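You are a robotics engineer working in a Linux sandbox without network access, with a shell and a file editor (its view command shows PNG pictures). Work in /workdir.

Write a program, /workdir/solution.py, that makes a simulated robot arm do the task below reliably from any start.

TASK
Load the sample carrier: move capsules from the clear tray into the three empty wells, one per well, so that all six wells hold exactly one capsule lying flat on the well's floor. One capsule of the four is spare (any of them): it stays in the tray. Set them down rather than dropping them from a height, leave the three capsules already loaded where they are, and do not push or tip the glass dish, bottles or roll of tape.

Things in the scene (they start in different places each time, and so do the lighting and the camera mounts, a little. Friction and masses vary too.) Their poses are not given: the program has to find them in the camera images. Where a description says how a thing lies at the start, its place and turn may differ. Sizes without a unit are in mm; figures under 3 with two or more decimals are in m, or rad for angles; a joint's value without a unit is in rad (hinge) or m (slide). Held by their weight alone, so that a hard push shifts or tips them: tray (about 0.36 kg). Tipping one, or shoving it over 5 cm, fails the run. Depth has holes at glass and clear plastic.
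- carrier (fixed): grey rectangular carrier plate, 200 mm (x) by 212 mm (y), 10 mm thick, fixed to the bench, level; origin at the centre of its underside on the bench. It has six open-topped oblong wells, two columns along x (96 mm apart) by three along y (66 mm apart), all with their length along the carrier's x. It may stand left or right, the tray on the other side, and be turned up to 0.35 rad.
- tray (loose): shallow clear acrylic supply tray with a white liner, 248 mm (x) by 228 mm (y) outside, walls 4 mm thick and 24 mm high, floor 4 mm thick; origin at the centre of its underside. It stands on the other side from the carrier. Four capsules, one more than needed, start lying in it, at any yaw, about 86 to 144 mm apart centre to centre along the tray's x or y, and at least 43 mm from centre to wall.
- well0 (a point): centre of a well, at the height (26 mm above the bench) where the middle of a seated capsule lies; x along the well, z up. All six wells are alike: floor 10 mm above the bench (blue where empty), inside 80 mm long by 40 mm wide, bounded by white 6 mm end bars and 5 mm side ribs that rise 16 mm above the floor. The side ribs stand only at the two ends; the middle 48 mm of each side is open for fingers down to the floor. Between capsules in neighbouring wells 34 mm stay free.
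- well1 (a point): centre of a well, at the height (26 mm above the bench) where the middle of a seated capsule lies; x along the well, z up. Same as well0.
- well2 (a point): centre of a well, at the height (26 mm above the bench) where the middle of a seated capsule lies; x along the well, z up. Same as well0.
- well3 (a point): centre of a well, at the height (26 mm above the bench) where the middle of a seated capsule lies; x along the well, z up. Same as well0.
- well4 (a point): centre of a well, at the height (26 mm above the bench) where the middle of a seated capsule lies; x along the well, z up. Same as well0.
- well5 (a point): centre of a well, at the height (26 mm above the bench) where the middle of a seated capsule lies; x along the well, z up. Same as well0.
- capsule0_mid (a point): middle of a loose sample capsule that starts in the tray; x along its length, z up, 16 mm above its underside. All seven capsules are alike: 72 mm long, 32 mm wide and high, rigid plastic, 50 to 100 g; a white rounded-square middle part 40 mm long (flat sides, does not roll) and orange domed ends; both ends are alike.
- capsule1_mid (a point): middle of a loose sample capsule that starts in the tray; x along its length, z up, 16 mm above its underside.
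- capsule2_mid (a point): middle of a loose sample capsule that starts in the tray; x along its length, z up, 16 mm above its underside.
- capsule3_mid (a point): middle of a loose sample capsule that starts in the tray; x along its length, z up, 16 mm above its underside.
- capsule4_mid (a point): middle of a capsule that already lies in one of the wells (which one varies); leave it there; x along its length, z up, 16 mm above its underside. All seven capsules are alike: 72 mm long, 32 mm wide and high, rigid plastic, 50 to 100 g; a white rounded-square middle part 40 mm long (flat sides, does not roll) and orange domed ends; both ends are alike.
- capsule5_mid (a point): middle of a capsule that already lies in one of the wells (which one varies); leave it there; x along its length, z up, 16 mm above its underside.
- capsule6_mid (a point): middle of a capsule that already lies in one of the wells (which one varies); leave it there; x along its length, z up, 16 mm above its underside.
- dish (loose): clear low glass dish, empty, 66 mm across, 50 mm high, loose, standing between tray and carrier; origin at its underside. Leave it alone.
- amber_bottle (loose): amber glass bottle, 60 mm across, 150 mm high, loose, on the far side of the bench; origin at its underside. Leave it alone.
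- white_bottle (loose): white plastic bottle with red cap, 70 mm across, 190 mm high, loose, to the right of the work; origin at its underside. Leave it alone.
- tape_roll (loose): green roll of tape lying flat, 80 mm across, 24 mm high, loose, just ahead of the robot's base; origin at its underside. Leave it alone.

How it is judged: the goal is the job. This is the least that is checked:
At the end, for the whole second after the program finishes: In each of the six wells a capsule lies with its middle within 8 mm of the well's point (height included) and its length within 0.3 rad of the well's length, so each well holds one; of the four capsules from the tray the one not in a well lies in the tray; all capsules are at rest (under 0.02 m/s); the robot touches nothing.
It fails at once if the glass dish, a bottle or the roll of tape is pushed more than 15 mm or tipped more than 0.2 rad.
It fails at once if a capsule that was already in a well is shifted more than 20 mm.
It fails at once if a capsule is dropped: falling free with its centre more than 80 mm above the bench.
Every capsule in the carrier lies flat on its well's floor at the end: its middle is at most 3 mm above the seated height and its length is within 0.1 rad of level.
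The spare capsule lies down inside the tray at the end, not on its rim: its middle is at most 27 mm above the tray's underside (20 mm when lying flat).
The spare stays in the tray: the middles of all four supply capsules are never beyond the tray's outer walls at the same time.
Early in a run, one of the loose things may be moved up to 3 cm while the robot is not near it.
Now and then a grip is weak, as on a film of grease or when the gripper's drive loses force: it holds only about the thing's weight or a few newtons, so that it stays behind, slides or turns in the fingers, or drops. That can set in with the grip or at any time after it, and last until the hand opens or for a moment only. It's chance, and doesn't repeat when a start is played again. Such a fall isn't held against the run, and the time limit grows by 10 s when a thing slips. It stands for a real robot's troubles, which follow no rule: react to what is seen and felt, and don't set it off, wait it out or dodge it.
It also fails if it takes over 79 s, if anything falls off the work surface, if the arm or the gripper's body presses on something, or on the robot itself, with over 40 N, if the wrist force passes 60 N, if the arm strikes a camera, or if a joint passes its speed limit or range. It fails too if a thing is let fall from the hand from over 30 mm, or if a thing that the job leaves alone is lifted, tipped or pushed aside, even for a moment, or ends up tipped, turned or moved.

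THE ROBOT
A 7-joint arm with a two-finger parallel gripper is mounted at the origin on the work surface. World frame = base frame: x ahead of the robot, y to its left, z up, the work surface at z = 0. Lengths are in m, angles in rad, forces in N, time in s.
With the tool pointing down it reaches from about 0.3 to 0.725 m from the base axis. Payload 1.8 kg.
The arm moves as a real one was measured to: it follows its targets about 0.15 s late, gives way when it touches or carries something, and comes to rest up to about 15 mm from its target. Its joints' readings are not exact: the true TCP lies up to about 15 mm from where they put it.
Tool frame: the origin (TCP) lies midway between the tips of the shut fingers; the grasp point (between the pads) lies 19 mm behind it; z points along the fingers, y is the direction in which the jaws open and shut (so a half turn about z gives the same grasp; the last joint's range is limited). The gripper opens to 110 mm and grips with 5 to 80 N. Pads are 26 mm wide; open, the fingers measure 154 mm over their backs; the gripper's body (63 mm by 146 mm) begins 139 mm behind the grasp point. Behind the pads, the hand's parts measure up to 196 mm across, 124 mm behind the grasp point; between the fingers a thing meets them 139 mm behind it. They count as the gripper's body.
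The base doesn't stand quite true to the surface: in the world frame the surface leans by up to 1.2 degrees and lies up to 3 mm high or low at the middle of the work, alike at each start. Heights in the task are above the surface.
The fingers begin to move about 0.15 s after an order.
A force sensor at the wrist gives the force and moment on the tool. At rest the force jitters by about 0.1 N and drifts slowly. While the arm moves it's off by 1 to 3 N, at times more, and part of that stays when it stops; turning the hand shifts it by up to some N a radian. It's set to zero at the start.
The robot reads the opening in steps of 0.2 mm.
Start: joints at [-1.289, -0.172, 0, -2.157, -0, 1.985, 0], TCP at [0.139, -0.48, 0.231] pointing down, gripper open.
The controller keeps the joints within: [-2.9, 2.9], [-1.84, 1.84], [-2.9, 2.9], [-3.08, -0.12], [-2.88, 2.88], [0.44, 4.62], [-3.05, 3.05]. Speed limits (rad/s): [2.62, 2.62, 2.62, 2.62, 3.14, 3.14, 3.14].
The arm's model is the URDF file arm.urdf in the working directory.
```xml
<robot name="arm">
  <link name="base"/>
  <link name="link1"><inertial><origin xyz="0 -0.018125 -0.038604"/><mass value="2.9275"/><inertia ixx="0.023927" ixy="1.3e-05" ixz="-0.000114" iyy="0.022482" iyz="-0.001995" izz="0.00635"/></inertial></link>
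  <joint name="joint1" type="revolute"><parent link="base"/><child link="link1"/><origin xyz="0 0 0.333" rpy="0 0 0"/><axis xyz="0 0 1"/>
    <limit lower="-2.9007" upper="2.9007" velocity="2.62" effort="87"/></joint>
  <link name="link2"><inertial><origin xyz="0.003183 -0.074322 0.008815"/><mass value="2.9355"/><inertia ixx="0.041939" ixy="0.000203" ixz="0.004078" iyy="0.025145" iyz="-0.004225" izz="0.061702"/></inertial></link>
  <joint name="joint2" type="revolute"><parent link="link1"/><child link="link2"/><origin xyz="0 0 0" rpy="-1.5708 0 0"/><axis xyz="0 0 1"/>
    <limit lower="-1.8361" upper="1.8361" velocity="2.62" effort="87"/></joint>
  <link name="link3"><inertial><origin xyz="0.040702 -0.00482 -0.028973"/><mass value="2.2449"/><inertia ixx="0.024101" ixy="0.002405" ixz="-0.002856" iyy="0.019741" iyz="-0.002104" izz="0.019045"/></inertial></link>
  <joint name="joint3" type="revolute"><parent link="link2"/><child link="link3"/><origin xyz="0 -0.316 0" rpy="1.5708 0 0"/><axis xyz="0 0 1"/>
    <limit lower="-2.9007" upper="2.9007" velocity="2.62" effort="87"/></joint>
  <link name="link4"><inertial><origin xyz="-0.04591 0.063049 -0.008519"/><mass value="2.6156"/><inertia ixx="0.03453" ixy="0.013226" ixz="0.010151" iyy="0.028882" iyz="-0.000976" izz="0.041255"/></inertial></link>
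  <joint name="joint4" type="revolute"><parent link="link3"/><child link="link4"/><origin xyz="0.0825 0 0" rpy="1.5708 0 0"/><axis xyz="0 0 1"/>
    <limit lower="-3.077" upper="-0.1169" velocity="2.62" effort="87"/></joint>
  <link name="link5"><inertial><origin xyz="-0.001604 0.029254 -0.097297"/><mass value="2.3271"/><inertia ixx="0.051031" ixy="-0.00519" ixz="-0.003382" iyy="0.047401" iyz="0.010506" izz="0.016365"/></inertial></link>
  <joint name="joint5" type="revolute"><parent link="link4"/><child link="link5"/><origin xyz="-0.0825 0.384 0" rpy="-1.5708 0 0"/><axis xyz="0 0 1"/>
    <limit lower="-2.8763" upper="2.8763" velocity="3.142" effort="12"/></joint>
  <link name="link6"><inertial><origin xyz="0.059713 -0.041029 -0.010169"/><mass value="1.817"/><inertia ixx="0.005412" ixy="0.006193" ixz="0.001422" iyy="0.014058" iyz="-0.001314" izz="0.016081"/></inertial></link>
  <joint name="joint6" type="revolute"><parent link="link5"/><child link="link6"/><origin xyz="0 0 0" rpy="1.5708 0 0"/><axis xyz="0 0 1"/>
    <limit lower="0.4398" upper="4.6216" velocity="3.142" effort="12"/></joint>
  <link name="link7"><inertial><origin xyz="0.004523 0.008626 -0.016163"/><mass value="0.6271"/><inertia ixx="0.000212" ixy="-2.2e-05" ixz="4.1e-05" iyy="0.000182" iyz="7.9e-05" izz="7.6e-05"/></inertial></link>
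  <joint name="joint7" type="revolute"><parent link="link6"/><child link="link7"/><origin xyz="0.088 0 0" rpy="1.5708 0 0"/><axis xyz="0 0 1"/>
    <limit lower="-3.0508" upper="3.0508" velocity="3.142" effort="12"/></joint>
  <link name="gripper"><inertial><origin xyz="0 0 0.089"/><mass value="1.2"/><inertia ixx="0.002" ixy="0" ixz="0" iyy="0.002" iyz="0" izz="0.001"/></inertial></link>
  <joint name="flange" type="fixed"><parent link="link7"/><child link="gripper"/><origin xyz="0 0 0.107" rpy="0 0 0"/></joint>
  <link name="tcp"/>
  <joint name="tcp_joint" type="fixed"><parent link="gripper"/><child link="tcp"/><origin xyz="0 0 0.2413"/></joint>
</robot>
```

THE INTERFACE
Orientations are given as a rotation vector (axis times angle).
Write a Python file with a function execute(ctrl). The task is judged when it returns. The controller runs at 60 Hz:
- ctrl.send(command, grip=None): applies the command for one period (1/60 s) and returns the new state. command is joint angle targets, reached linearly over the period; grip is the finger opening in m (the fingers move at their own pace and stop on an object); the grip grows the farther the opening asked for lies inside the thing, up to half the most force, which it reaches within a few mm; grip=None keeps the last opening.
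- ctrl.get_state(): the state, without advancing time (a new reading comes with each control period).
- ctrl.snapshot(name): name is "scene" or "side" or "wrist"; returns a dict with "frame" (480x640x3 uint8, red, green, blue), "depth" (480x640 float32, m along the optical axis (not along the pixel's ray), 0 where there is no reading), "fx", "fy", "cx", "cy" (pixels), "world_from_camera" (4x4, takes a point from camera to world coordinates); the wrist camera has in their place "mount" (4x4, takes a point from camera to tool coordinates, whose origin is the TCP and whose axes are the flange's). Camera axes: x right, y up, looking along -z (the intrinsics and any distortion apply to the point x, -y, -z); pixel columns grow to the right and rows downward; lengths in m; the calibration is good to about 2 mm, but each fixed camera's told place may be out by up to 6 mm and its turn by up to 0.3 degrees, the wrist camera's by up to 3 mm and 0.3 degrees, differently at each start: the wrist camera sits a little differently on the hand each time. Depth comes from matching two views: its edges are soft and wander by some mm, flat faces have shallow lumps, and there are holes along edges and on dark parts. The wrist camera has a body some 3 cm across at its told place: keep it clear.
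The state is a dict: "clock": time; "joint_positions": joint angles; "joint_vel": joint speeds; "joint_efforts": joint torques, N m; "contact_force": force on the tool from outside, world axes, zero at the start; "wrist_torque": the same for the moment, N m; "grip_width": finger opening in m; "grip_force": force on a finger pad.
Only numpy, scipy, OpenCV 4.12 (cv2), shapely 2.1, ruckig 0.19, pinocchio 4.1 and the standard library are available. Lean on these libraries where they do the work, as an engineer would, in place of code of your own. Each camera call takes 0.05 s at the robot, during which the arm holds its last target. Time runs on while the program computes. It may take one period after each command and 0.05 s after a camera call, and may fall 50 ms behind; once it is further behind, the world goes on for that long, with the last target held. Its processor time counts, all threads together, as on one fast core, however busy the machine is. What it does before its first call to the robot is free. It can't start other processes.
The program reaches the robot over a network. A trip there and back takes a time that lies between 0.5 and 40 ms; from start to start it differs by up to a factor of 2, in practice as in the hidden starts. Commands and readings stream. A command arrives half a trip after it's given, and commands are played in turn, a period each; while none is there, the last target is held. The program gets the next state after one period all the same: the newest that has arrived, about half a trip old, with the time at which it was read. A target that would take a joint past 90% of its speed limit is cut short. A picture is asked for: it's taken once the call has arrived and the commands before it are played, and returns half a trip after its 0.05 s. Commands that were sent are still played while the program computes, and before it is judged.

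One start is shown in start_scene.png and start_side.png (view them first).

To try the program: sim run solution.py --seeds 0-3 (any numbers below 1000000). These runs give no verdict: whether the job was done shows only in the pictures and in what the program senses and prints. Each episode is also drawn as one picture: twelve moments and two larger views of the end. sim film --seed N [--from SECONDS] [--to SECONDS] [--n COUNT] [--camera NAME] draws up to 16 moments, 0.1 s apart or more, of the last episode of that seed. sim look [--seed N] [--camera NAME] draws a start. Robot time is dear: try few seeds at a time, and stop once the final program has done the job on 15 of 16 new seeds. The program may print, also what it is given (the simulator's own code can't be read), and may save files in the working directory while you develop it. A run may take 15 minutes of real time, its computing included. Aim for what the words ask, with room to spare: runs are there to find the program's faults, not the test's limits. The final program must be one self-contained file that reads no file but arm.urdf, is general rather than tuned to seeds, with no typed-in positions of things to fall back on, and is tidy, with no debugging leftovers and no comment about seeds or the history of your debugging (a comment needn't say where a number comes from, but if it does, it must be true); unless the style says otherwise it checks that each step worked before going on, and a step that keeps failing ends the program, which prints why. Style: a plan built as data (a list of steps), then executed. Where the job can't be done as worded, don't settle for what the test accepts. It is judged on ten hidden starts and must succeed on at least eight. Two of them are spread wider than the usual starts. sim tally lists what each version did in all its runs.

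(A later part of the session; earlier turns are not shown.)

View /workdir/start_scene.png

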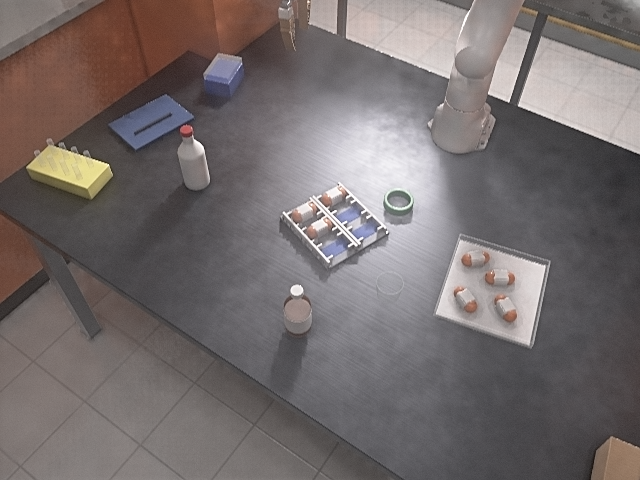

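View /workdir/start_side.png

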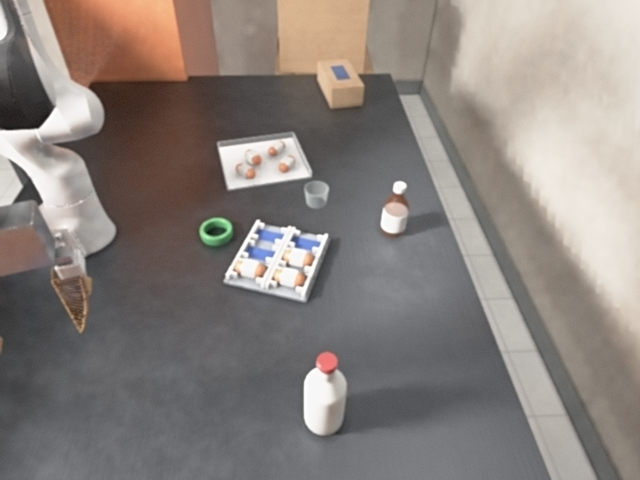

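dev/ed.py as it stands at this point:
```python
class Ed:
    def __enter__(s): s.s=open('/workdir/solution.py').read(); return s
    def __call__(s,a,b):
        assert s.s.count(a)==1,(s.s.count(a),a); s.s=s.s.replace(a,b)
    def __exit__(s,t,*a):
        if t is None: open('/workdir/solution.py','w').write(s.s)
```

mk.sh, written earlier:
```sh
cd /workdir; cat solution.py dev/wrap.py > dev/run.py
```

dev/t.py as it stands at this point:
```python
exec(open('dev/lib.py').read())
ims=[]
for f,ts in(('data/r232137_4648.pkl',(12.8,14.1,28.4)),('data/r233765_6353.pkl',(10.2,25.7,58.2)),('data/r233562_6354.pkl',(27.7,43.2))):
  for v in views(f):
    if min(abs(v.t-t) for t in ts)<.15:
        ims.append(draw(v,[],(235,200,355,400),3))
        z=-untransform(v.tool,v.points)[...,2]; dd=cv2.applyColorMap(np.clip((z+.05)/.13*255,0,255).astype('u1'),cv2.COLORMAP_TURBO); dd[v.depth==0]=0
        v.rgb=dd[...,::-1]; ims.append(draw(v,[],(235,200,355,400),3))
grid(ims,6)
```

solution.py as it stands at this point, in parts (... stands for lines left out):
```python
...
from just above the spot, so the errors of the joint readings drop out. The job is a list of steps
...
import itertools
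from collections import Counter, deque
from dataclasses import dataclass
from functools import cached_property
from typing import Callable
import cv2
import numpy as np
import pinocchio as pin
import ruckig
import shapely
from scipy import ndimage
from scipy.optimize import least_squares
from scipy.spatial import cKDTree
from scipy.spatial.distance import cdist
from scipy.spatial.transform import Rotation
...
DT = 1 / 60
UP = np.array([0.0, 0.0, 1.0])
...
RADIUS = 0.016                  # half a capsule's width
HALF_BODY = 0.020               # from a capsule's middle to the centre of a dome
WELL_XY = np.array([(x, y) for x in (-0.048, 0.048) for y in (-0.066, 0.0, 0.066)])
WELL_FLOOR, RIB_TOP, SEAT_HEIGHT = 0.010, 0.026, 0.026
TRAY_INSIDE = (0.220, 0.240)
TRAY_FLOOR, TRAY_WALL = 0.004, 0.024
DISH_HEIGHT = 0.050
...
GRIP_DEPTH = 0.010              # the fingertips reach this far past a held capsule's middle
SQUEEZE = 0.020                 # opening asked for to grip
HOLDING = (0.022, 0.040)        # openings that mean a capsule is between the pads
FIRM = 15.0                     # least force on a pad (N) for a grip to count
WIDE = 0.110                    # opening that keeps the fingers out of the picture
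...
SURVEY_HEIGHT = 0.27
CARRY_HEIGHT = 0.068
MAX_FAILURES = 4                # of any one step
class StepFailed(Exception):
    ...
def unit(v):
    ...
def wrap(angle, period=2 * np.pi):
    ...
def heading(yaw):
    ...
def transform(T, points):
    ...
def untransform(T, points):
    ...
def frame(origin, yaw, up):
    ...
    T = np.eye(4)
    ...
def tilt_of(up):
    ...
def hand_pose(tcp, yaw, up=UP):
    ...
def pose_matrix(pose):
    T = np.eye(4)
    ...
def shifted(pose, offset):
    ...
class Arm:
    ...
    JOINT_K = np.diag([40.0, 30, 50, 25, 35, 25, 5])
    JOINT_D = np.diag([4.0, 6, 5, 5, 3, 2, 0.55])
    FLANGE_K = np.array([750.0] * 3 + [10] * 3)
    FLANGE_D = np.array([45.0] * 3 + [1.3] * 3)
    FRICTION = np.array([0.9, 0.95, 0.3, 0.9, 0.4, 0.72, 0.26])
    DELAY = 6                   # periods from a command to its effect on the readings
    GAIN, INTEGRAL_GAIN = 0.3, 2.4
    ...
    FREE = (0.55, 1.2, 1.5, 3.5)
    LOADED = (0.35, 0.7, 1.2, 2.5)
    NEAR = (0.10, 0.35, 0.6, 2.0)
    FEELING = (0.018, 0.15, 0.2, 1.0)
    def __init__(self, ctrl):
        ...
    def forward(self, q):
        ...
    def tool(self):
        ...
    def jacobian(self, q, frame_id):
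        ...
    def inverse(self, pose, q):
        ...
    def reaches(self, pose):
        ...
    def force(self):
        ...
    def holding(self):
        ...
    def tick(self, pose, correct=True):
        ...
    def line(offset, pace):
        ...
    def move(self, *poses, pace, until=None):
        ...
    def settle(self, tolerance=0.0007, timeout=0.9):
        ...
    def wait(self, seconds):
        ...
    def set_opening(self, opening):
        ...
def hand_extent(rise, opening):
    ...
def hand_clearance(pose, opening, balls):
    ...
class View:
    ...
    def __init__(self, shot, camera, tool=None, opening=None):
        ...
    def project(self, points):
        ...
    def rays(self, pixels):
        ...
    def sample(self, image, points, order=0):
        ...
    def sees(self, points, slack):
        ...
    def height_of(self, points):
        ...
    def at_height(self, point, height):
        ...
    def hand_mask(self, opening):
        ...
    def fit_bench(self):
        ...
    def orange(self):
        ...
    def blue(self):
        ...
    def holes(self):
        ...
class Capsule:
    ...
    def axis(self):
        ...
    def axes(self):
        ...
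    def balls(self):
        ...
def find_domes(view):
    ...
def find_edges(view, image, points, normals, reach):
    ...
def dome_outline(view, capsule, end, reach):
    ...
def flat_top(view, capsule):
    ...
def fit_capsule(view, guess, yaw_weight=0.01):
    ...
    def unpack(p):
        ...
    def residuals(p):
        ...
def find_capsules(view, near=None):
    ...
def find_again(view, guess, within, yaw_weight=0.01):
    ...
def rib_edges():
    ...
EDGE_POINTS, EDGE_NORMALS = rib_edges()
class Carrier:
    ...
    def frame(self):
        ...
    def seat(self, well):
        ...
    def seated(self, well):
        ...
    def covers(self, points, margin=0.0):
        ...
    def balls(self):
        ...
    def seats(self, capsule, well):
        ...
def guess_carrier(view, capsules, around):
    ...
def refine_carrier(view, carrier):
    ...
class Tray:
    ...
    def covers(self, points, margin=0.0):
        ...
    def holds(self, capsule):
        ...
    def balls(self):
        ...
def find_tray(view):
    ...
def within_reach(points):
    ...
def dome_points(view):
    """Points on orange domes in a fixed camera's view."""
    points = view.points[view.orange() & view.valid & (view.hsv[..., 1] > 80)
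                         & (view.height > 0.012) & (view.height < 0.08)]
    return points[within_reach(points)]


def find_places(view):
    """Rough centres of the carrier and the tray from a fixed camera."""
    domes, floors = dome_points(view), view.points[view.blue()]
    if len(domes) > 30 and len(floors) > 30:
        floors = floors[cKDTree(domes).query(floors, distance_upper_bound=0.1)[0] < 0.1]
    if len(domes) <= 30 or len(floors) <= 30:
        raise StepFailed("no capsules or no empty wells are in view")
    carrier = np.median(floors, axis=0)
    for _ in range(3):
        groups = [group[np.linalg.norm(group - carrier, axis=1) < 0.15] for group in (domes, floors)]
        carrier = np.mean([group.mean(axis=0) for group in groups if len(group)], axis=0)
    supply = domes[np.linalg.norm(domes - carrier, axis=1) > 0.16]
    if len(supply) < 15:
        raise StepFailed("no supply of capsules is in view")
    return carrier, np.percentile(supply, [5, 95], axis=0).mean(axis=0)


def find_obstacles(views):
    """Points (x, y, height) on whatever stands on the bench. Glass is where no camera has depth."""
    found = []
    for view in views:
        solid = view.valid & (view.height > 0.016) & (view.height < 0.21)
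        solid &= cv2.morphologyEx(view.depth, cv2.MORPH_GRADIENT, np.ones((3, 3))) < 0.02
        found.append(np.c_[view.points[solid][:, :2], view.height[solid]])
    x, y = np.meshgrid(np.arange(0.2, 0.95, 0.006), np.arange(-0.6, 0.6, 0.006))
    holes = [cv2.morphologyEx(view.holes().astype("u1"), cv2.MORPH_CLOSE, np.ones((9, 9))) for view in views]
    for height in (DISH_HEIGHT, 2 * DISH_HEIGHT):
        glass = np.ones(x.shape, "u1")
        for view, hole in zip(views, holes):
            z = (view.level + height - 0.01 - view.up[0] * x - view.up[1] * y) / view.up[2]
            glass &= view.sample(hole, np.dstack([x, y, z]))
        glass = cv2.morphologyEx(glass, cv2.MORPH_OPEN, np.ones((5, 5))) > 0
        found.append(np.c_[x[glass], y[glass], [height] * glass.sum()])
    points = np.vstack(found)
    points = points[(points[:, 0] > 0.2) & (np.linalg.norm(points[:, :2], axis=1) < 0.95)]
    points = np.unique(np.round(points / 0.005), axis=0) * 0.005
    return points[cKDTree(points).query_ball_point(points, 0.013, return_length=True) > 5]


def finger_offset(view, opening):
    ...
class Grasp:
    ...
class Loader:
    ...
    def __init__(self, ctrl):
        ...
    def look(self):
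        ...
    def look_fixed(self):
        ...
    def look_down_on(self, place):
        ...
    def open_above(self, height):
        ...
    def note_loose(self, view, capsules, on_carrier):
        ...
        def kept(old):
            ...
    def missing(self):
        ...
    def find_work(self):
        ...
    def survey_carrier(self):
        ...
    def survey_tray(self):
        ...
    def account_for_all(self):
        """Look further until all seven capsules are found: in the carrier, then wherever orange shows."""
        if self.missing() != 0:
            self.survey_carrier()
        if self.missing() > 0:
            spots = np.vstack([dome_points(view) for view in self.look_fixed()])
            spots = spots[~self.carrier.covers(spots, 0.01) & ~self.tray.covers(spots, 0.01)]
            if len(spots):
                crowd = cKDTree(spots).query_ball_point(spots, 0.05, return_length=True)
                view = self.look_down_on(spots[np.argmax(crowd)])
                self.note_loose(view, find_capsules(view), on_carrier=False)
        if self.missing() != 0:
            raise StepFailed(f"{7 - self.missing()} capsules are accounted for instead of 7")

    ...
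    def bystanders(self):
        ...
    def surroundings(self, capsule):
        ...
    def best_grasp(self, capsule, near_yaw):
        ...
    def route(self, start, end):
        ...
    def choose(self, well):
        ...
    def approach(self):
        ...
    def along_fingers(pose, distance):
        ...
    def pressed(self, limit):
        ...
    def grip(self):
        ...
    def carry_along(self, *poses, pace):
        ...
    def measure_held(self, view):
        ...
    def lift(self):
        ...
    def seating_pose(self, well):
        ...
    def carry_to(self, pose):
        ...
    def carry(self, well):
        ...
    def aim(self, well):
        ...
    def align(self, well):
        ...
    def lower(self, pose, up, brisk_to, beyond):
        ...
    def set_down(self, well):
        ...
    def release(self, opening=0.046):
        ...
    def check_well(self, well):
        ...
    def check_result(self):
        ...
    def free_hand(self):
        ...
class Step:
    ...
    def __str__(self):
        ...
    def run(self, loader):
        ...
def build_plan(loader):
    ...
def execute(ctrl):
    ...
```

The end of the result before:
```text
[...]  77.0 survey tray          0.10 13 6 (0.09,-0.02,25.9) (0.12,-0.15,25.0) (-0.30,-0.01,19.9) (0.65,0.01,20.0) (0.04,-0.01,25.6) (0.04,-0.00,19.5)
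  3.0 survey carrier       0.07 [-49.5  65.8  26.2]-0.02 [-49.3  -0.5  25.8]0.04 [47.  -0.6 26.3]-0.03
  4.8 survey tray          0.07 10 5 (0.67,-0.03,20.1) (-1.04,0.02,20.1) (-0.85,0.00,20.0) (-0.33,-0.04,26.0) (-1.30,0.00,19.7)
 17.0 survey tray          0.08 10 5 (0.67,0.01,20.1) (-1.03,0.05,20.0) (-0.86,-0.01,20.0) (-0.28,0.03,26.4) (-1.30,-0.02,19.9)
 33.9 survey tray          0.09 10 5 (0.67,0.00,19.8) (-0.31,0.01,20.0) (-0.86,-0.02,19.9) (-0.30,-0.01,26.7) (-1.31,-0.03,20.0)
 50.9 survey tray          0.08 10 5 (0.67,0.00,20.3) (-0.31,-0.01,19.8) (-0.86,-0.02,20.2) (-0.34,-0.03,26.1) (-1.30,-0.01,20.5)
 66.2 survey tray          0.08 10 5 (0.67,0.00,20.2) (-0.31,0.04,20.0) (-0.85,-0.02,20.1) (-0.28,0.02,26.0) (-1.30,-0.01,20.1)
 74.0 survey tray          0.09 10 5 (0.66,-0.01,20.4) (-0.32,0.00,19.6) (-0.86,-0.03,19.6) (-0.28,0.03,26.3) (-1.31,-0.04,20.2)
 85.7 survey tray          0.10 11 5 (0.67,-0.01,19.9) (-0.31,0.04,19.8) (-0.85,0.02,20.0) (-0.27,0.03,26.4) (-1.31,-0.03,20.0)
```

```bash
cd /workdir; cat > dev/t.py <<'E'
exec(open('dev/lib.py').read())
shots,_=load('data/r233562_6354.pkl')
s=[s for s in shots if s['name']=='scene'][0]; v=View(s,s['world_from_camera']); print(np.array(find_places(v))*1e3)
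d=dome_points(v); print(np.unique(np.round(d[:,:2]/.05)*50,axis=0,return_counts=True))
ims=[draw(v,[],(0,0,640,480),1)]
ims+=[draw(v,find_capsules(v),(0,0,640,480),1) for v in views('data/r233562_6354.pkl') if 1<v.t<7]
grid(ims,2)
E
python3 dev/t.py
```

View /workdir/dev/m1.png

```text
[[ 524.7 -175.    11.5]
 [ 501.2  -87.3   15.1]]
(array([[ 150., -550.],
       [ 200., -550.],
       [ 250., -600.],
       [ 300., -550.],
       [ 350., -550.],
       [ 350., -500.],
       [ 400., -450.],
       [ 400., -250.],
       [ 450., -250.],
       [ 450., -200.],
       [ 450., -150.],
       [ 450.,  200.],
       [ 500., -250.],
       [ 500., -200.],
       [ 500., -150.],
       [ 500.,  150.],
       [ 500.,  200.],
       [ 500.,  250.],
       [ 500.,  300.],
       [ 500.,  350.],
       [ 550., -200.],
       [ 550., -150.],
       [ 550.,  200.],
       [ 550.,  250.],
       [ 550.,  300.],
       [ 550.,  350.],
       [ 600., -200.],
       [ 600., -150.],
       [ 600.,  200.],
       [ 600.,  250.],
       [ 600.,  300.]], dtype=float32), array([ 4,  1,  1,  2, 13,  3,  1,  2,  5,  1,  2,  3, 83, 77, 21,  9, 82,  2,  9, 13,  1,  6, 37, 26, 57, 35, 49, 47, 49, 21, 97]))
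Traceback (most recent call last):
  File "/workdir/dev/t.py", line 5, in <module>
    ims=[draw(v,[],(0,0,640,480),1)]
         ~~~~^^^^^^^^^^^^^^^^^^^^^^
  File "<string>", line 26, in draw
AttributeError: 'View' object has no attribute 't'
```

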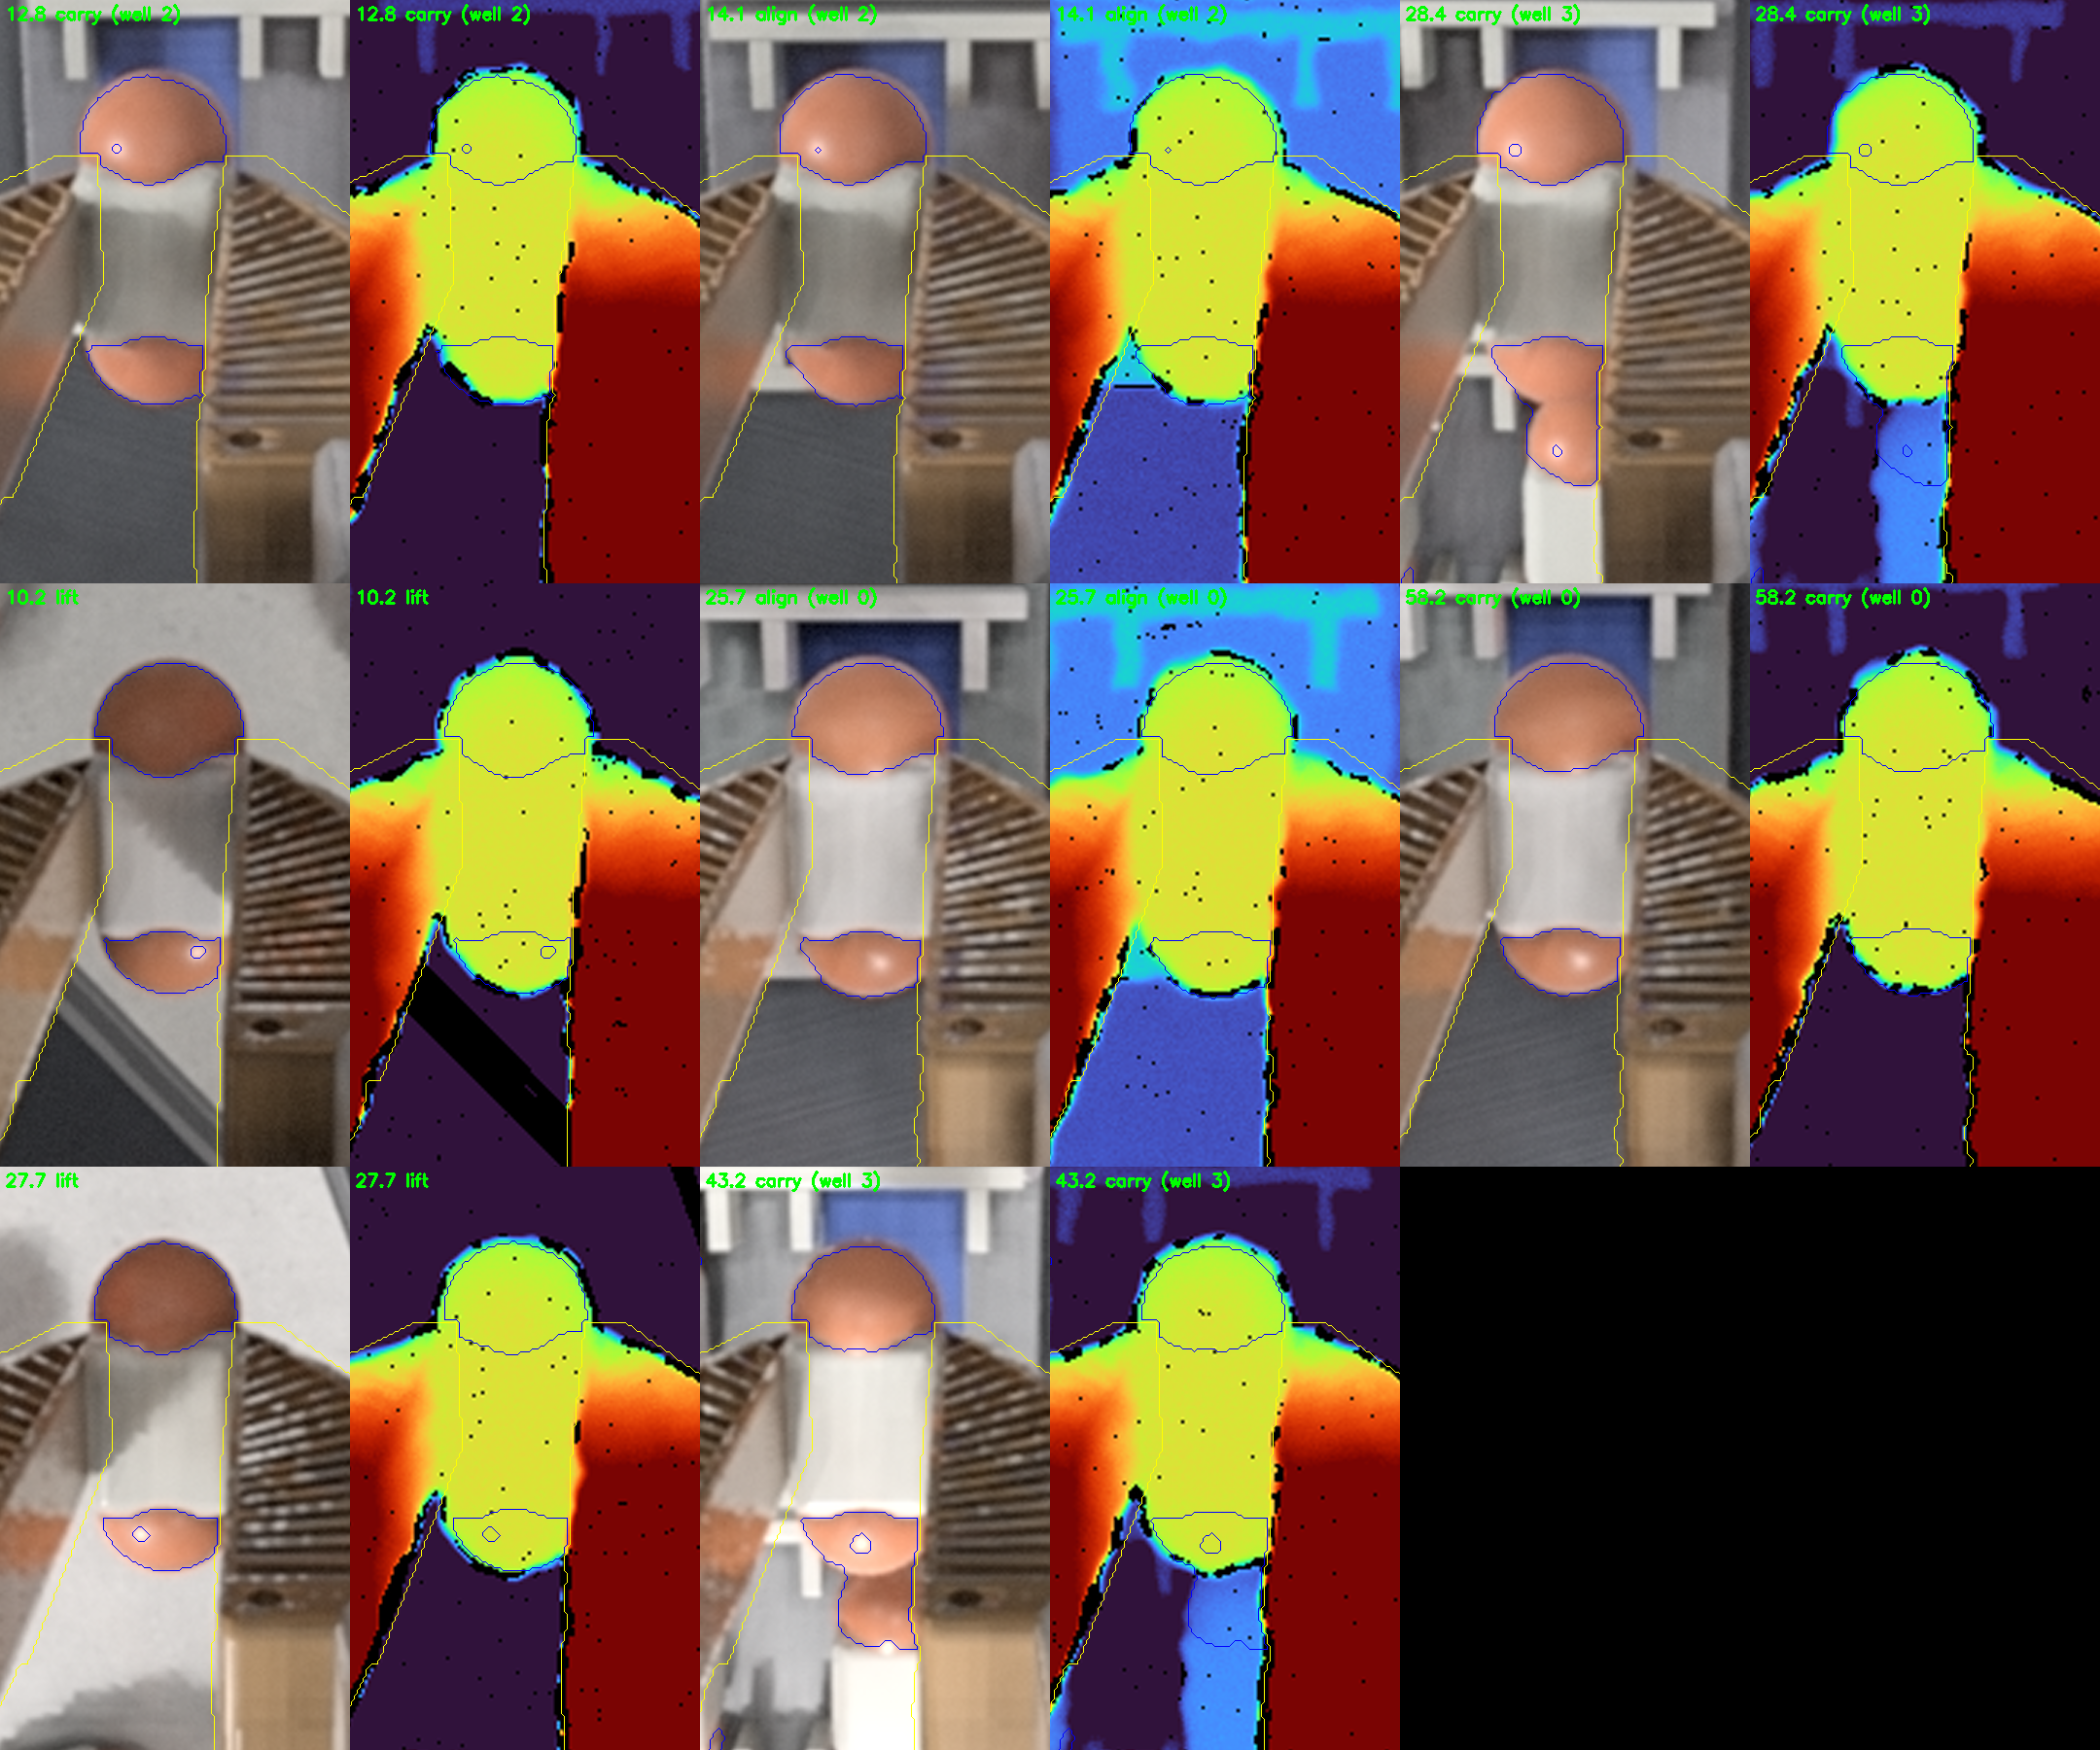

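```bash
cd /workdir; PYTHONPATH=dev python3 - <<'E'
from ed import Ed
with Ed() as rep:
    rep('''    return carrier, np.percentile(supply, [5, 95], axis=0).mean(axis=0)
''','''    return carrier, np.percentile(densest(supply, 0.17), [5, 95], axis=0).mean(axis=0)
''')
    rep('''def find_places(view):''','''def densest(points, radius):
    """The largest group of points that lie within `radius` of one of them."""
    tree = cKDTree(points)
    return points[tree.query_ball_point(points[np.argmax(tree.query_ball_point(points, radius, return_length=True))], radius)]


def find_places(view):''')
    rep('''                crowd = cKDTree(spots).query_ball_point(spots, 0.05, return_length=True)
                view = self.look_down_on(spots[np.argmax(crowd)])
''','''                view = self.look_down_on(densest(spots, 0.06).mean(axis=0))
''')
    rep("carrier = np.median(floors, axis=0)","carrier = densest(floors[::3], 0.17).mean(axis=0)")
E
cat > dev/t.py <<'E'
exec(open('dev/lib.py').read())
for f in glob.glob('data/*.pkl'):
  shots,_=load(f)
  for s in shots[:3]:
    if s['name']=='wrist': continue
    v=View(s,s['world_from_camera']); d=dome_points(v); k=d[:,1]<-.44
    print(f,s['name'],v.up*1e3,round(v.level*1e3,1),len(d),k.sum(),np.percentile(v.height_of(d[k]),[0,50,100])*1e3 if k.any() else '',np.percentile(v.height_of(d[~k]),[10,50,90])*1e3 if len(d) else'',np.array(find_places(v)).ravel()*1e3 if s['name']=='scene' else '')
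E
python3 dev/t.py
```

```text
data/r232137_4648.pkl scene [-11.2 -18.4 999.8] -9.0 568 0  [17.8 27.3 37.1] [ 504.1 -209.7   14.7  504.3  258.9   26.2]
data/r232137_4648.pkl side [ -2.9  -9.6 999.9] -5.2 647 0  [21.5 29.7 38. ] 
data/ex1.pkl scene [ -8.2 -17.1 999.8] -6.8 566 0  [18.6 27.9 37.5] [ 504.8 -209.1   16.5  505.   258.9   27.2]
data/ex1.pkl side [ -4.1 -10.7 999.9] -5.1 637 0  [20.2 30.3 38.4] 
data/r233765_6353.pkl scene [ -9.1 -18.9 999.8] -17.8 699 8 [12.2 12.8 15.6] [17.8 26.8 37.9] [ 530.   113.7   10.2  569.  -320.9    6.2]
data/r233765_6353.pkl side [-10.5 -12.6 999.9] -5.7 411 0  [16.4 25.4 33. ] 
data/r233562_6354.pkl scene [ -5.  -14.2 999.9] -11.2 759 25 [12.  12.9 15. ] [17.4 28.1 38.6] [ 524.7 -175.    11.5  557.5  254.8   21.3]
data/r233562_6354.pkl side [  -6.1   -7.2 1000. ] -8.5 447 0  [20.3 27.2 35.9] 
data/ex0.pkl scene [ -8.5 -17.6 999.8] -17.5 727 17 [12.1 12.3 15.5] [16.7 26.9 38.3] [ 532.1  108.3   10.7  568.6 -320.2    4.8]
data/ex0.pkl side [-10.4 -12.8 999.9] -5.8 414 0  [16.2 26.1 33.5]
```

```bash
cd /workdir; sed -i 's/& (view.height > 0.012) & (view.height < 0.08)\]/\& (view.height > 0.017) \& (view.height < 0.08)]/; s/(view.height > 0.016) & (view.height < 0.21)/(view.height > 0.018) \& (view.height < 0.21)/' solution.py; python3 dev/t.py | grep scene; sh dev/mk.sh; sim run dev/run.py --seeds 2-3
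```

```text
data/r232137_4648.pkl scene [-11.2 -18.4 999.8] -9.0 524 0  [19.9 27.9 37.6] [ 504.  -210.    14.9  504.9  264.2   28. ]
data/ex1.pkl scene [ -8.2 -17.1 999.8] -6.8 530 0  [20.5 28.3 37.7] [ 505.  -208.9   16.6  507.1  266.3   29. ]
data/r233765_6353.pkl scene [ -9.1 -18.9 999.8] -17.8 636 0  [19.9 27.9 38.1] [ 529.5  114.    10.4  568.8 -320.4    8.1]
data/r233562_6354.pkl scene [ -5.  -14.2 999.9] -11.2 672 0  [20.  28.9 38.9] [ 525.3 -174.9   11.6  557.8  254.4   23.5]
data/ex0.pkl scene [ -8.5 -17.6 999.8] -17.5 631 0  [20.7 28.3 39.1] [ 532.1  108.3   10.7  567.6 -319.7    7.4]
seed 2: ran (49.34 s, 0.94 s of it while the program computed)
  peaks (forces smoothed over 0.04 s; joint_speed as a share of its limit): {'wrist_N': 6.14, 'joint_speed': 0.63}
  printed:
      0.0 find work            F[0. 0. 0.] 
      0.2 survey carrier       F[2.  3.2 2.2] {1, 2, 4} loose 0
      3.0 survey tray          F[1.9 3.5 1.8] {1, 2, 4} loose 4
      4.8 account for all      F[0. 0. 0.] {1, 2, 4} loose 4
      4.8 choose (well 0)      F[0. 0. 0.] [ 559.6 -296.7   23.8] h19.7 sl0.02 yaw-1.04 op0.056 cl10.0 sc7.0
      4.8 approach             F[1.6 1.5 3.1] [ 560.5 -290.4   23.7] h20.2 sl-0.01 yaw-1.04 op0.056 cl15.3 sc7.0
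      6.7 grip                 F[1.  0.9 1.4] w29.9 f40.0 err[ 0.8 -0.6 -0.4]
      8.9 lift                 F[1.  0.7 3.4] held[ -1.8   0.4 -10.5] 0.00 f40.0
     10.1 carry (well 0)       F[1.2 2.4 1.2] held[ -1.7   0.3 -10.3] 0.00 f40.0 off[ 3.4 -5.  53. ]
     12.3 align (well 0)       F[0.5 0.9 1. ] held[ -1.5   0.4 -10.5] 0.00 f40.0 off[ 1.5 -0.  23.9]
     13.6 set down (well 0)    F[ 4.   0.4 14.2]  off[ 0.6 -0.1  0. ]
     15.1 release              F[1.1 0.9 2.4] 
     16.2 check well (well 0)  F[1.4 0.3 1.5] [ 0.9 -0.4  0.1]-0.01
     16.7 survey tray          F[1.4 3.2 3.4] {0, 1, 2, 4} loose 3
     19.1 account for all      F[0. 0. 0.] {0, 1, 2, 4} loose 3
     19.1 choose (well 3)      F[0. 0. 0.] [ 638.9 -316.5   25.5] h20.0 sl-0.01 yaw-1.31 op0.056 cl13.1 sc7.0
     19.1 approach             F[1.9 1.7 3.5] [ 639.4 -308.    24.6] h20.1 sl-0.01 yaw-1.30 op0.056 cl15.3 sc7.0
     21.0 grip                 F[0.7 1.2 1.2] w29.9 f40.0 err[ 0.6 -0.6 -0.5]
     22.9 lift                 F[0.7 0.8 3.3] held[ -1.5   0.4 -11.3] 0.00 f40.0
     24.1 carry (well 3)       F[1.4 2.8 1.3] held[ -1.4   0.4 -11.2] 0.00 f40.0 off[-0.3 -1.2 54. ]
     26.2 align (well 3)       F[0.5 0.5 1.1] held[ -1.1   0.4 -11.1] 0.00 f40.0 off[ 1.3  0.8 23.6]
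     27.6 set down (well 3)    F[ 3.2  0.4 12.2]  off[ 0.1 -0.1 -0. ]
     29.0 release              F[1. 1. 3.] 
     30.2 check well (well 3)  F[1.  0.4 1.6] [ 0.4 -0.3  0. ]0.00
     30.6 survey tray          F[2.2 3.  3.5] {0, 1, 2, 3, 4} loose 2
     32.7 account for all      F[0. 0. 0.] {0, 1, 2, 3, 4} loose 2
     32.7 choose (well 5)      F[0. 0. 0.] [ 495.7 -360.9   23.3] h20.1 sl0.03 yaw0.67 op0.056 cl25.7 sc7.0
     32.7 approach             F[1.  1.3 2.9] [ 497.  -358.1   22.2] h20.0 sl-0.01 yaw0.68 op0.056 cl23.3 sc7.0
     34.9 grip                 F[0.9 0.6 1.4] w29.9 f40.0 err[ 0.7 -0.7 -0.4]
     37.1 lift                 F[0.7 1.  2.3] held[  0.1  -0.  -10.4] 0.00 f40.0
     38.3 carry (well 5)       F[1.3 2.4 1.3] held[  0.2   0.4 -10.5] 0.00 f40.0 off[ 3.  -1.6 51.4]
     40.9 align (well 5)       F[0.6 0.6 1.3] held[  0.4   0.3 -10.4] 0.00 f40.0 off[ 1.8 -0.7 23.4]
     42.2 set down (well 5)    F[ 3.6  0.9 14.7]  off[ 0.6 -0.3 -0.1]
     43.7 release              F[0.9 0.8 2.5] 
     44.9 check well (well 5)  F[1.  0.4 1.8] [ 0.7 -0.7 -0. ]0.02
     45.3 check result         F[2.5 2.6 3. ] {0, 1, 2, 3, 4, 5} loose 1[-0.1 -1.3  0.1]-0.03 [-1.2 -0.3  0.2]-0.04 [-0.4 -0.4 -0.3]0.02 [-0.1 -0.4  0.5]0.02 [-1.1 -0.6  0.1]-0.03 [-0.1 -0.4  0.1]-0.04
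     47.6 s  done: all six wells are loaded and the spare is in the tray.
    data/r235765_11872.pkl
seed 3: ran (50.13 s, 0.97 s of it while the program computed)
  peaks (forces smoothed over 0.04 s; joint_speed as a share of its limit): {'wrist_N': 5.77, 'joint_speed': 0.48}
  printed:
      0.0 find work            F[0. 0. 0.] 
      0.2 survey carrier       F[2.3 2.4 2.2] {0, 1, 4} loose 2
      2.4 survey tray          F[2.8 3.1 1.1] {0, 1, 4} loose 4
      4.2 account for all      F[0. 0. 0.] {0, 1, 4} loose 4
      4.2 choose (well 2)      F[0. 0. 0.] [571.  207.2  34.2] h19.7 sl-0.01 yaw-0.77 op0.056 cl7.2 sc7.0
      4.2 approach             F[1.5 1.5 3. ] [568.6 208.3  32.6] h19.9 sl0.00 yaw-0.76 op0.048 cl7.6 sc5.8
      6.5 grip                 F[0.7 0.4 1.1] w29.9 f40.0 err[ 0.9  0.3 -0.4]
      8.7 lift                 F[1.1 0.8 3.2] held[ -1.5   0.4 -10.3] 0.00 f40.0
      9.8 carry (well 2)       F[2.6 2.  1.2] held[ -1.5   0.2 -10.3] 0.00 f40.0 off[ 2.2 -2.9 51.3]
     12.6 align (well 2)       F[0.5 0.4 0.9] held[ -1.2   0.3 -10.3] 0.00 f40.0 off[ 1.2 -0.9 24. ]
     13.9 set down (well 2)    F[ 3.6  0.5 15. ]  off[ 0.5 -0.4 -0.4]
     15.4 release              F[0.8 0.5 3.8] 
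     16.6 check well (well 2)  F[0.8 0.4 1.6] [ 0.7 -0.6 -0.2]-0.01
     17.1 survey tray          F[1.7 4.2 3.3] {0, 1, 2, 4} loose 3
     19.5 account for all      F[0. 0. 0.] {0, 1, 2, 4} loose 3
     19.5 choose (well 3)      F[0. 0. 0.] [613.1 289.5  37.6] h20.2 sl0.03 yaw0.95 op0.056 cl7.6 sc7.0
     19.5 approach             F[3.5 1.9 3.1] [609.3 293.2  34.8] h20.0 sl-0.03 yaw0.96 op0.056 cl7.7 sc7.0
     21.3 grip                 F[0.7 1.6 1.3] w29.9 f40.0 err[ 0.8  0.3 -0.6]
     23.6 lift                 F[0.9 1.  2.1] held[ -0.8  -0.1 -10.6] 0.00 f40.0
     24.8 carry (well 3)       F[1.5 2.2 1.1] held[ -0.7   0.3 -10.7] 0.00 f40.0 off[ 0.8  1.3 53.3]
     27.5 align (well 3)       F[0.8 0.7 1.4] held[ -0.6   0.3 -10.7] 0.00 f40.0 off[ 1.5  0.7 23.6]
     28.8 set down (well 3)    F[ 2.8  1.7 13.7]  off[ 0.5  0.  -0.2]
     30.3 release              F[0.8 0.6 2.5] 
     31.5 check well (well 3)  F[0.9 0.8 1.4] [ 0.3 -0.4  0.1]0.00
     31.9 survey tray          F[1.4 3.9 3.6] {0, 1, 2, 3, 4} loose 2
     34.3 account for all      F[0. 0. 0.] {0, 1, 2, 3, 4} loose 2
     34.3 choose (well 5)      F[0. 0. 0.] [530.8 309.2  35.3] h20.0 sl-0.02 yaw0.65 op0.056 cl27.5 sc7.0
     34.3 approach             F[1.7 2.1 2.8] [527.  312.5  33.6] h19.9 sl0.01 yaw0.65 op0.056 cl24.9 sc7.0
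     36.0 grip                 F[1.1 2.8 1.3] w29.9 f40.0 err[ 1.   0.4 -0.3]
     38.2 lift                 F[0.9 0.6 2.7] held[ -1.7  -0.2 -10.3] 0.00 f40.0
     39.4 carry (well 5)       F[2.  3.2 1. ] held[ -1.3   0.2 -10.3] 0.00 f40.0 off[ 0.7  1.7 51.2]
     41.9 align (well 5)       F[0.5 0.7 1. ] held[ -1.2   0.2 -10.4] 0.00 f40.0 off[ 1.2 -0.9 23.8]
     43.2 set down (well 5)    F[ 2.5  0.5 10.2]  off[ 0.1 -0.4 -0.4]
     44.6 release              F[1.1 1.  2.9] 
     45.8 check well (well 5)  F[1.  0.2 1.5] [ 0.  -0.9 -0.1]0.00
     46.2 check result         F[2.3 1.3 2.9] {0, 1, 2, 3, 4, 5} loose 1[-1.2  0.1  0.1]0.01 [-0.7 -0.5 -0.1]0.00 [-1.  -0.8 -0.4]-0.00 [-1.4 -0.  -0.2]-0.04 [-1.3  0.1 -0.2]-0.03 [-0.7  0.  -0.1]0.03
     48.4 s  done: all six wells are loaded and the spare is in the tray.
    data/r235779_11870.pkl
seed 2 drawn, picture: /workdir/pics/film_8_2.png
seed 3 drawn, picture: /workdir/pics/film_8_3.png
2 run
```

View /workdir/pics/film_8_2.png

```bash
cd /workdir; sim tally; sed -n '/^# -* the job/,$p' solution.py | head -150
```

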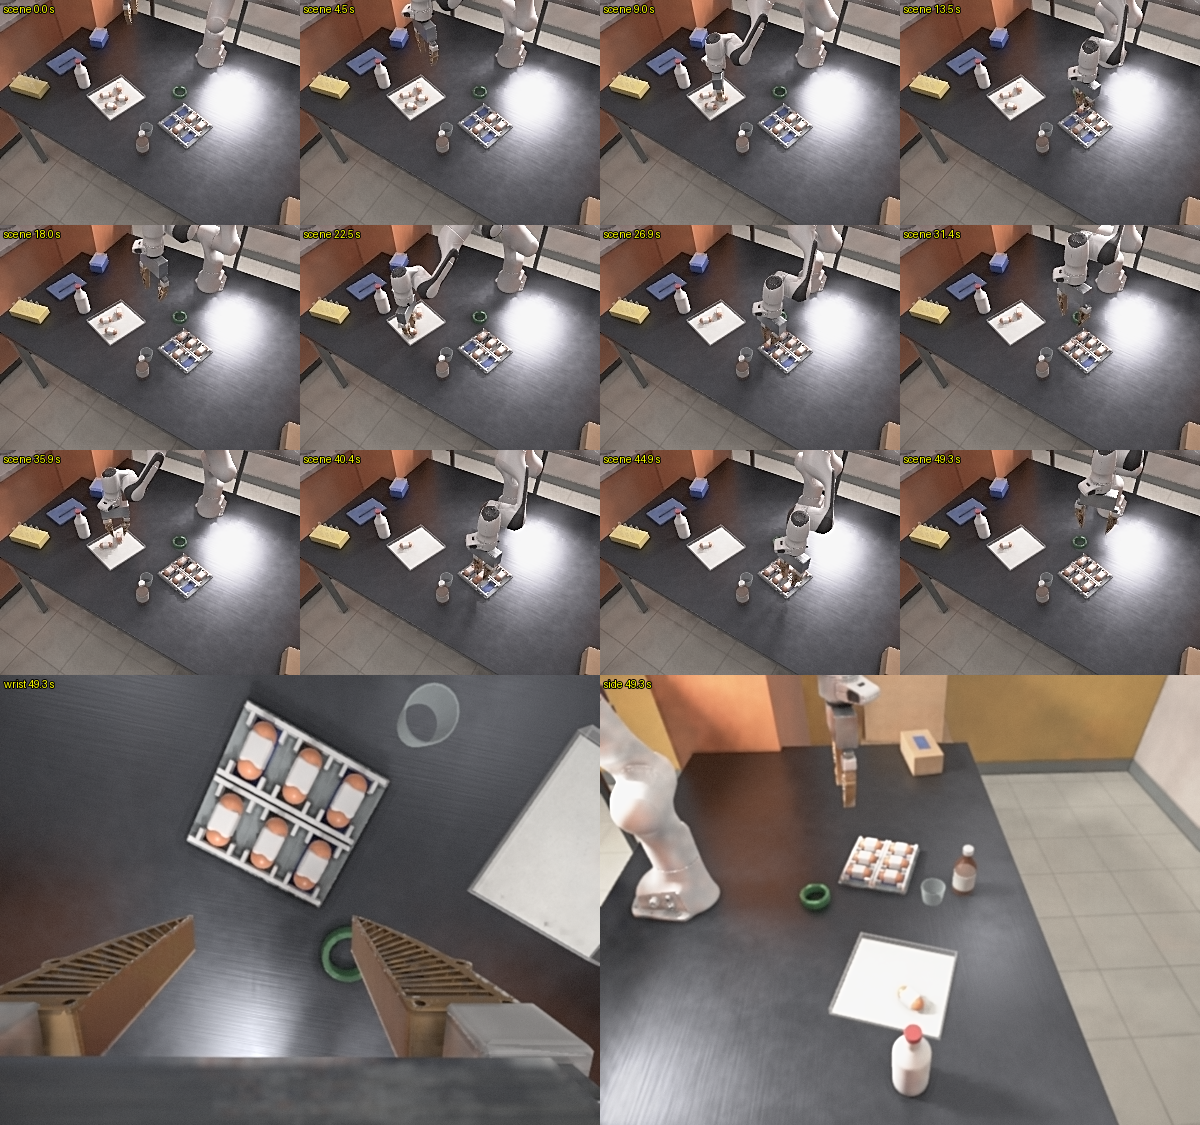

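```text
version 1, dev/explore.py: 2 runs, on seeds 1-2; peak wrist force 3 N, highest fall 0 mm, largest shift of a thing to be left alone 0 mm
version 2, dev/run.py: 1 runs, on seeds 1; peak wrist force 6 N, highest fall 0 mm, largest shift of a thing to be left alone 0 mm
version 3, dev/run.py: 3 runs, on seeds 1-3; peak wrist force 6 N, highest fall 0 mm, largest shift of a thing to be left alone 0 mm
version 4, dev/run.py: 2 runs, on seeds 2-3; peak wrist force 6 N, highest fall 0 mm, largest shift of a thing to be left alone 0 mm
The program as it stands hasn't run.
# ---------------------------------------------------------------------------------------- the job

@dataclass
class Grasp:
    capsule: Capsule
    pose: np.ndarray
    opening: float
    clearance: float
    score: float


class Loader:
    """What is known about the bench, and the steps that a plan is made of."""

    def __init__(self, ctrl):
        self.ctrl, self.arm = ctrl, Arm(ctrl)
        self.mount_shift = np.zeros(3)
        self.carrier_place = self.tray_place = None
        self.carrier = self.tray = None
        self.standing = np.zeros((0, 3))    # points on things that stand on the bench
        self.preloaded = None               # wells that were full at the start
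        self.filled = set()
        self.loose = []                     # capsules that are neither in a well nor in the hand
        self.grasp = None
        self.held = None                    # middle (in the tool frame) and slope of the capsule in the hand
        self.goal = None                    # pose of the hand that seats it

    # Looking

    def look(self):
        shot = self.ctrl.snapshot("wrist")
        self.arm.state = self.ctrl.get_state()
        tool, mount = self.arm.tool(), np.array(shot["mount"])
        mount[:3, 3] += self.mount_shift
        return View(shot, tool @ mount, tool, self.arm.state["grip_width"])

    def look_fixed(self):
        views = [View(shot, np.array(shot["world_from_camera"])) for shot in map(self.ctrl.snapshot, ("scene", "side"))]
        self.standing = np.vstack([self.standing, find_obstacles(views)])
        return views

    def look_down_on(self, place):
        """Go high above a place, a little short of it, so that it shows ahead of the fingers."""
        arm = self.arm
        yaw = np.arctan2(place[1], place[0])
        goal = hand_pose(np.clip(np.hypot(*place[:2]) - 0.095, 0.33, 0.62) * heading(yaw) + SURVEY_HEIGHT * UP, yaw)
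        distance = np.linalg.norm(goal[:2] - arm.pose[:2])
        clear = 0.14 if distance < 0.2 else 0.25
        arm.move(shifted(arm.pose, max(clear - arm.pose[2], 0) * UP), goal, pace=arm.FREE,
                 until=lambda: self.open_above(0.12))
        arm.settle(tolerance=0.01)
        return self.look()

    def open_above(self, height):
        if self.arm.tool()[2, 3] > height:
            self.arm.opening = WIDE

    def note_loose(self, view, capsules, on_carrier):
        """Replace what was known about loose capsules where this view shows them."""
        def kept(old):
            shown = view.sample(~view.hand, old.balls()[::4, :3] + np.outer([-0.02, 0.02], old.axis)).all()
            if not on_carrier and self.carrier.covers(old.centre, 0.02):
                shown = False
            return not shown and all(np.linalg.norm(old.centre - new.centre) > 0.022 for new in capsules)

        if not on_carrier:
            capsules = [capsule for capsule in capsules if not self.carrier.covers(capsule.centre, 0.02)]
        self.loose = [old for old in self.loose if kept(old)] + capsules

    def missing(self):
        return 7 - len(self.filled) - len(self.loose)

    def find_work(self):
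        self.mount_shift[1] -= finger_offset(self.look(), self.arm.state["grip_width"])
        self.carrier_place, self.tray_place = find_places(self.look_fixed()[0])

    def survey_carrier(self):
        view = self.look_down_on(self.carrier_place)
        capsules = find_capsules(view)
        self.carrier = carrier = refine_carrier(view, self.carrier or guess_carrier(view, capsules, self.carrier_place))
        self.carrier_place = carrier.origin
        seated = {well: capsule for well in range(6) for capsule in capsules if carrier.seats(capsule, well)}
        if self.preloaded is None:
            floors = [transform(carrier.frame, np.c_[xy + [(-0.01, 0), (0, 0), (0.01, 0)], [WELL_FLOOR] * 3])
                      for xy in WELL_XY]
            full = {well for well in range(6) if not view.sample(view.blue(), floors[well]).any()}
            if len(full) != 3:
                raise StepFailed(f"{len(full)} wells look full instead of 3")
            self.preloaded = full
        self.filled = self.preloaded | set(seated)
        self.note_loose(view, [capsule for capsule in capsules if all(
            np.linalg.norm(capsule.centre - carrier.seat(well)) > 0.015 for well in self.filled)], on_carrier=True)

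    def survey_tray(self):
        view = self.look_down_on(self.tray_place)
        self.tray, whole = find_tray(view)
        self.tray_place = self.tray.frame[:3, 3]
        if not whole:
            raise StepFailed("the tray is not wholly in view")
        self.note_loose(view, find_capsules(view), on_carrier=False)

    def account_for_all(self):
        """Look further until all seven capsules are found: in the carrier, then wherever orange shows."""
        if self.missing() != 0:
            self.survey_carrier()
        if self.missing() > 0:
            spots = np.vstack([dome_points(view) for view in self.look_fixed()])
            spots = spots[~self.carrier.covers(spots, 0.01) & ~self.tray.covers(spots, 0.01)]
            if len(spots):
                view = self.look_down_on(densest(spots, 0.06).mean(axis=0))
                self.note_loose(view, find_capsules(view), on_carrier=False)
        if self.missing() != 0:
            raise StepFailed(f"{7 - self.missing()} capsules are accounted for instead of 7")

    # Choosing

    def bystanders(self):
        """Points (x, y, height) on the dish, the bottles, the tape and whatever else is to be left alone."""
        points = self.standing
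        return points[~(self.carrier.covers(points, 0.02) | self.tray.covers(points, 0.015)) | (points[:, 2] > 0.09)]

    def surroundings(self, capsule):
        """Balls that stand for everything the hand must miss when it takes this capsule."""
        points = self.bystanders()
        points = points + (capsule.centre[2] - capsule.height) * UP
        seated = [self.carrier.seated(well) for well in self.filled]
        others = [other.balls() for other in self.loose + seated
                  if np.linalg.norm(other.centre - capsule.centre) > 0.022]
        balls = np.vstack([np.c_[points, np.where(points[:, 2] > 0.07, 0.015, 0.004)],
                           self.tray.balls(), self.carrier.balls(), *others])
        return balls[np.linalg.norm(balls[:, :2] - capsule.centre[:2], axis=1) < 0.18]

    def best_grasp(self, capsule, near_yaw):
        """The grasp across the capsule's middle that has room and departs least from the usual one."""
        balls = self.surroundings(capsule)
        yaw = near_yaw + wrap(capsule.yaw - near_yaw, np.pi)
        slope = capsule.slope * np.cos(yaw - capsule.yaw)
        slope = np.clip(slope, -0.5, 0.5) if abs(slope) > 0.12 else 0.0
        up = unit(np.cos(slope) * capsule.up - np.sin(slope) * heading(yaw))
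        floor = (WELL_FLOOR if self.carrier.covers(capsule.centre, 0.02)
                 else TRAY_FLOOR if self.tray.covers(capsule.centre, 0.02) else 0.0)
        deepest = min(GRIP_DEPTH, capsule.height - floor - 0.005 - 0.013 * abs(np.sin(slope)))
        grasps = []
        for opening, raised, along, turn in itertools.product(
                (0.056, 0.048, 0.042), (0, 0.004), (0, -0.006, 0.006), (0, -0.15, 0.15)):
            if opening < 2 * RADIUS + 0.009 + 0.04 * abs(turn):
                continue
            pose = hand_pose(capsule.centre + along * capsule.axis - (deepest - raised) * up, yaw + turn, up)
            clearance = hand_clearance(pose, opening, balls)
            departure = 0.15 * (0.056 - opening) + raised + 0.5 * abs(along) + 0.02 * abs(turn)
```

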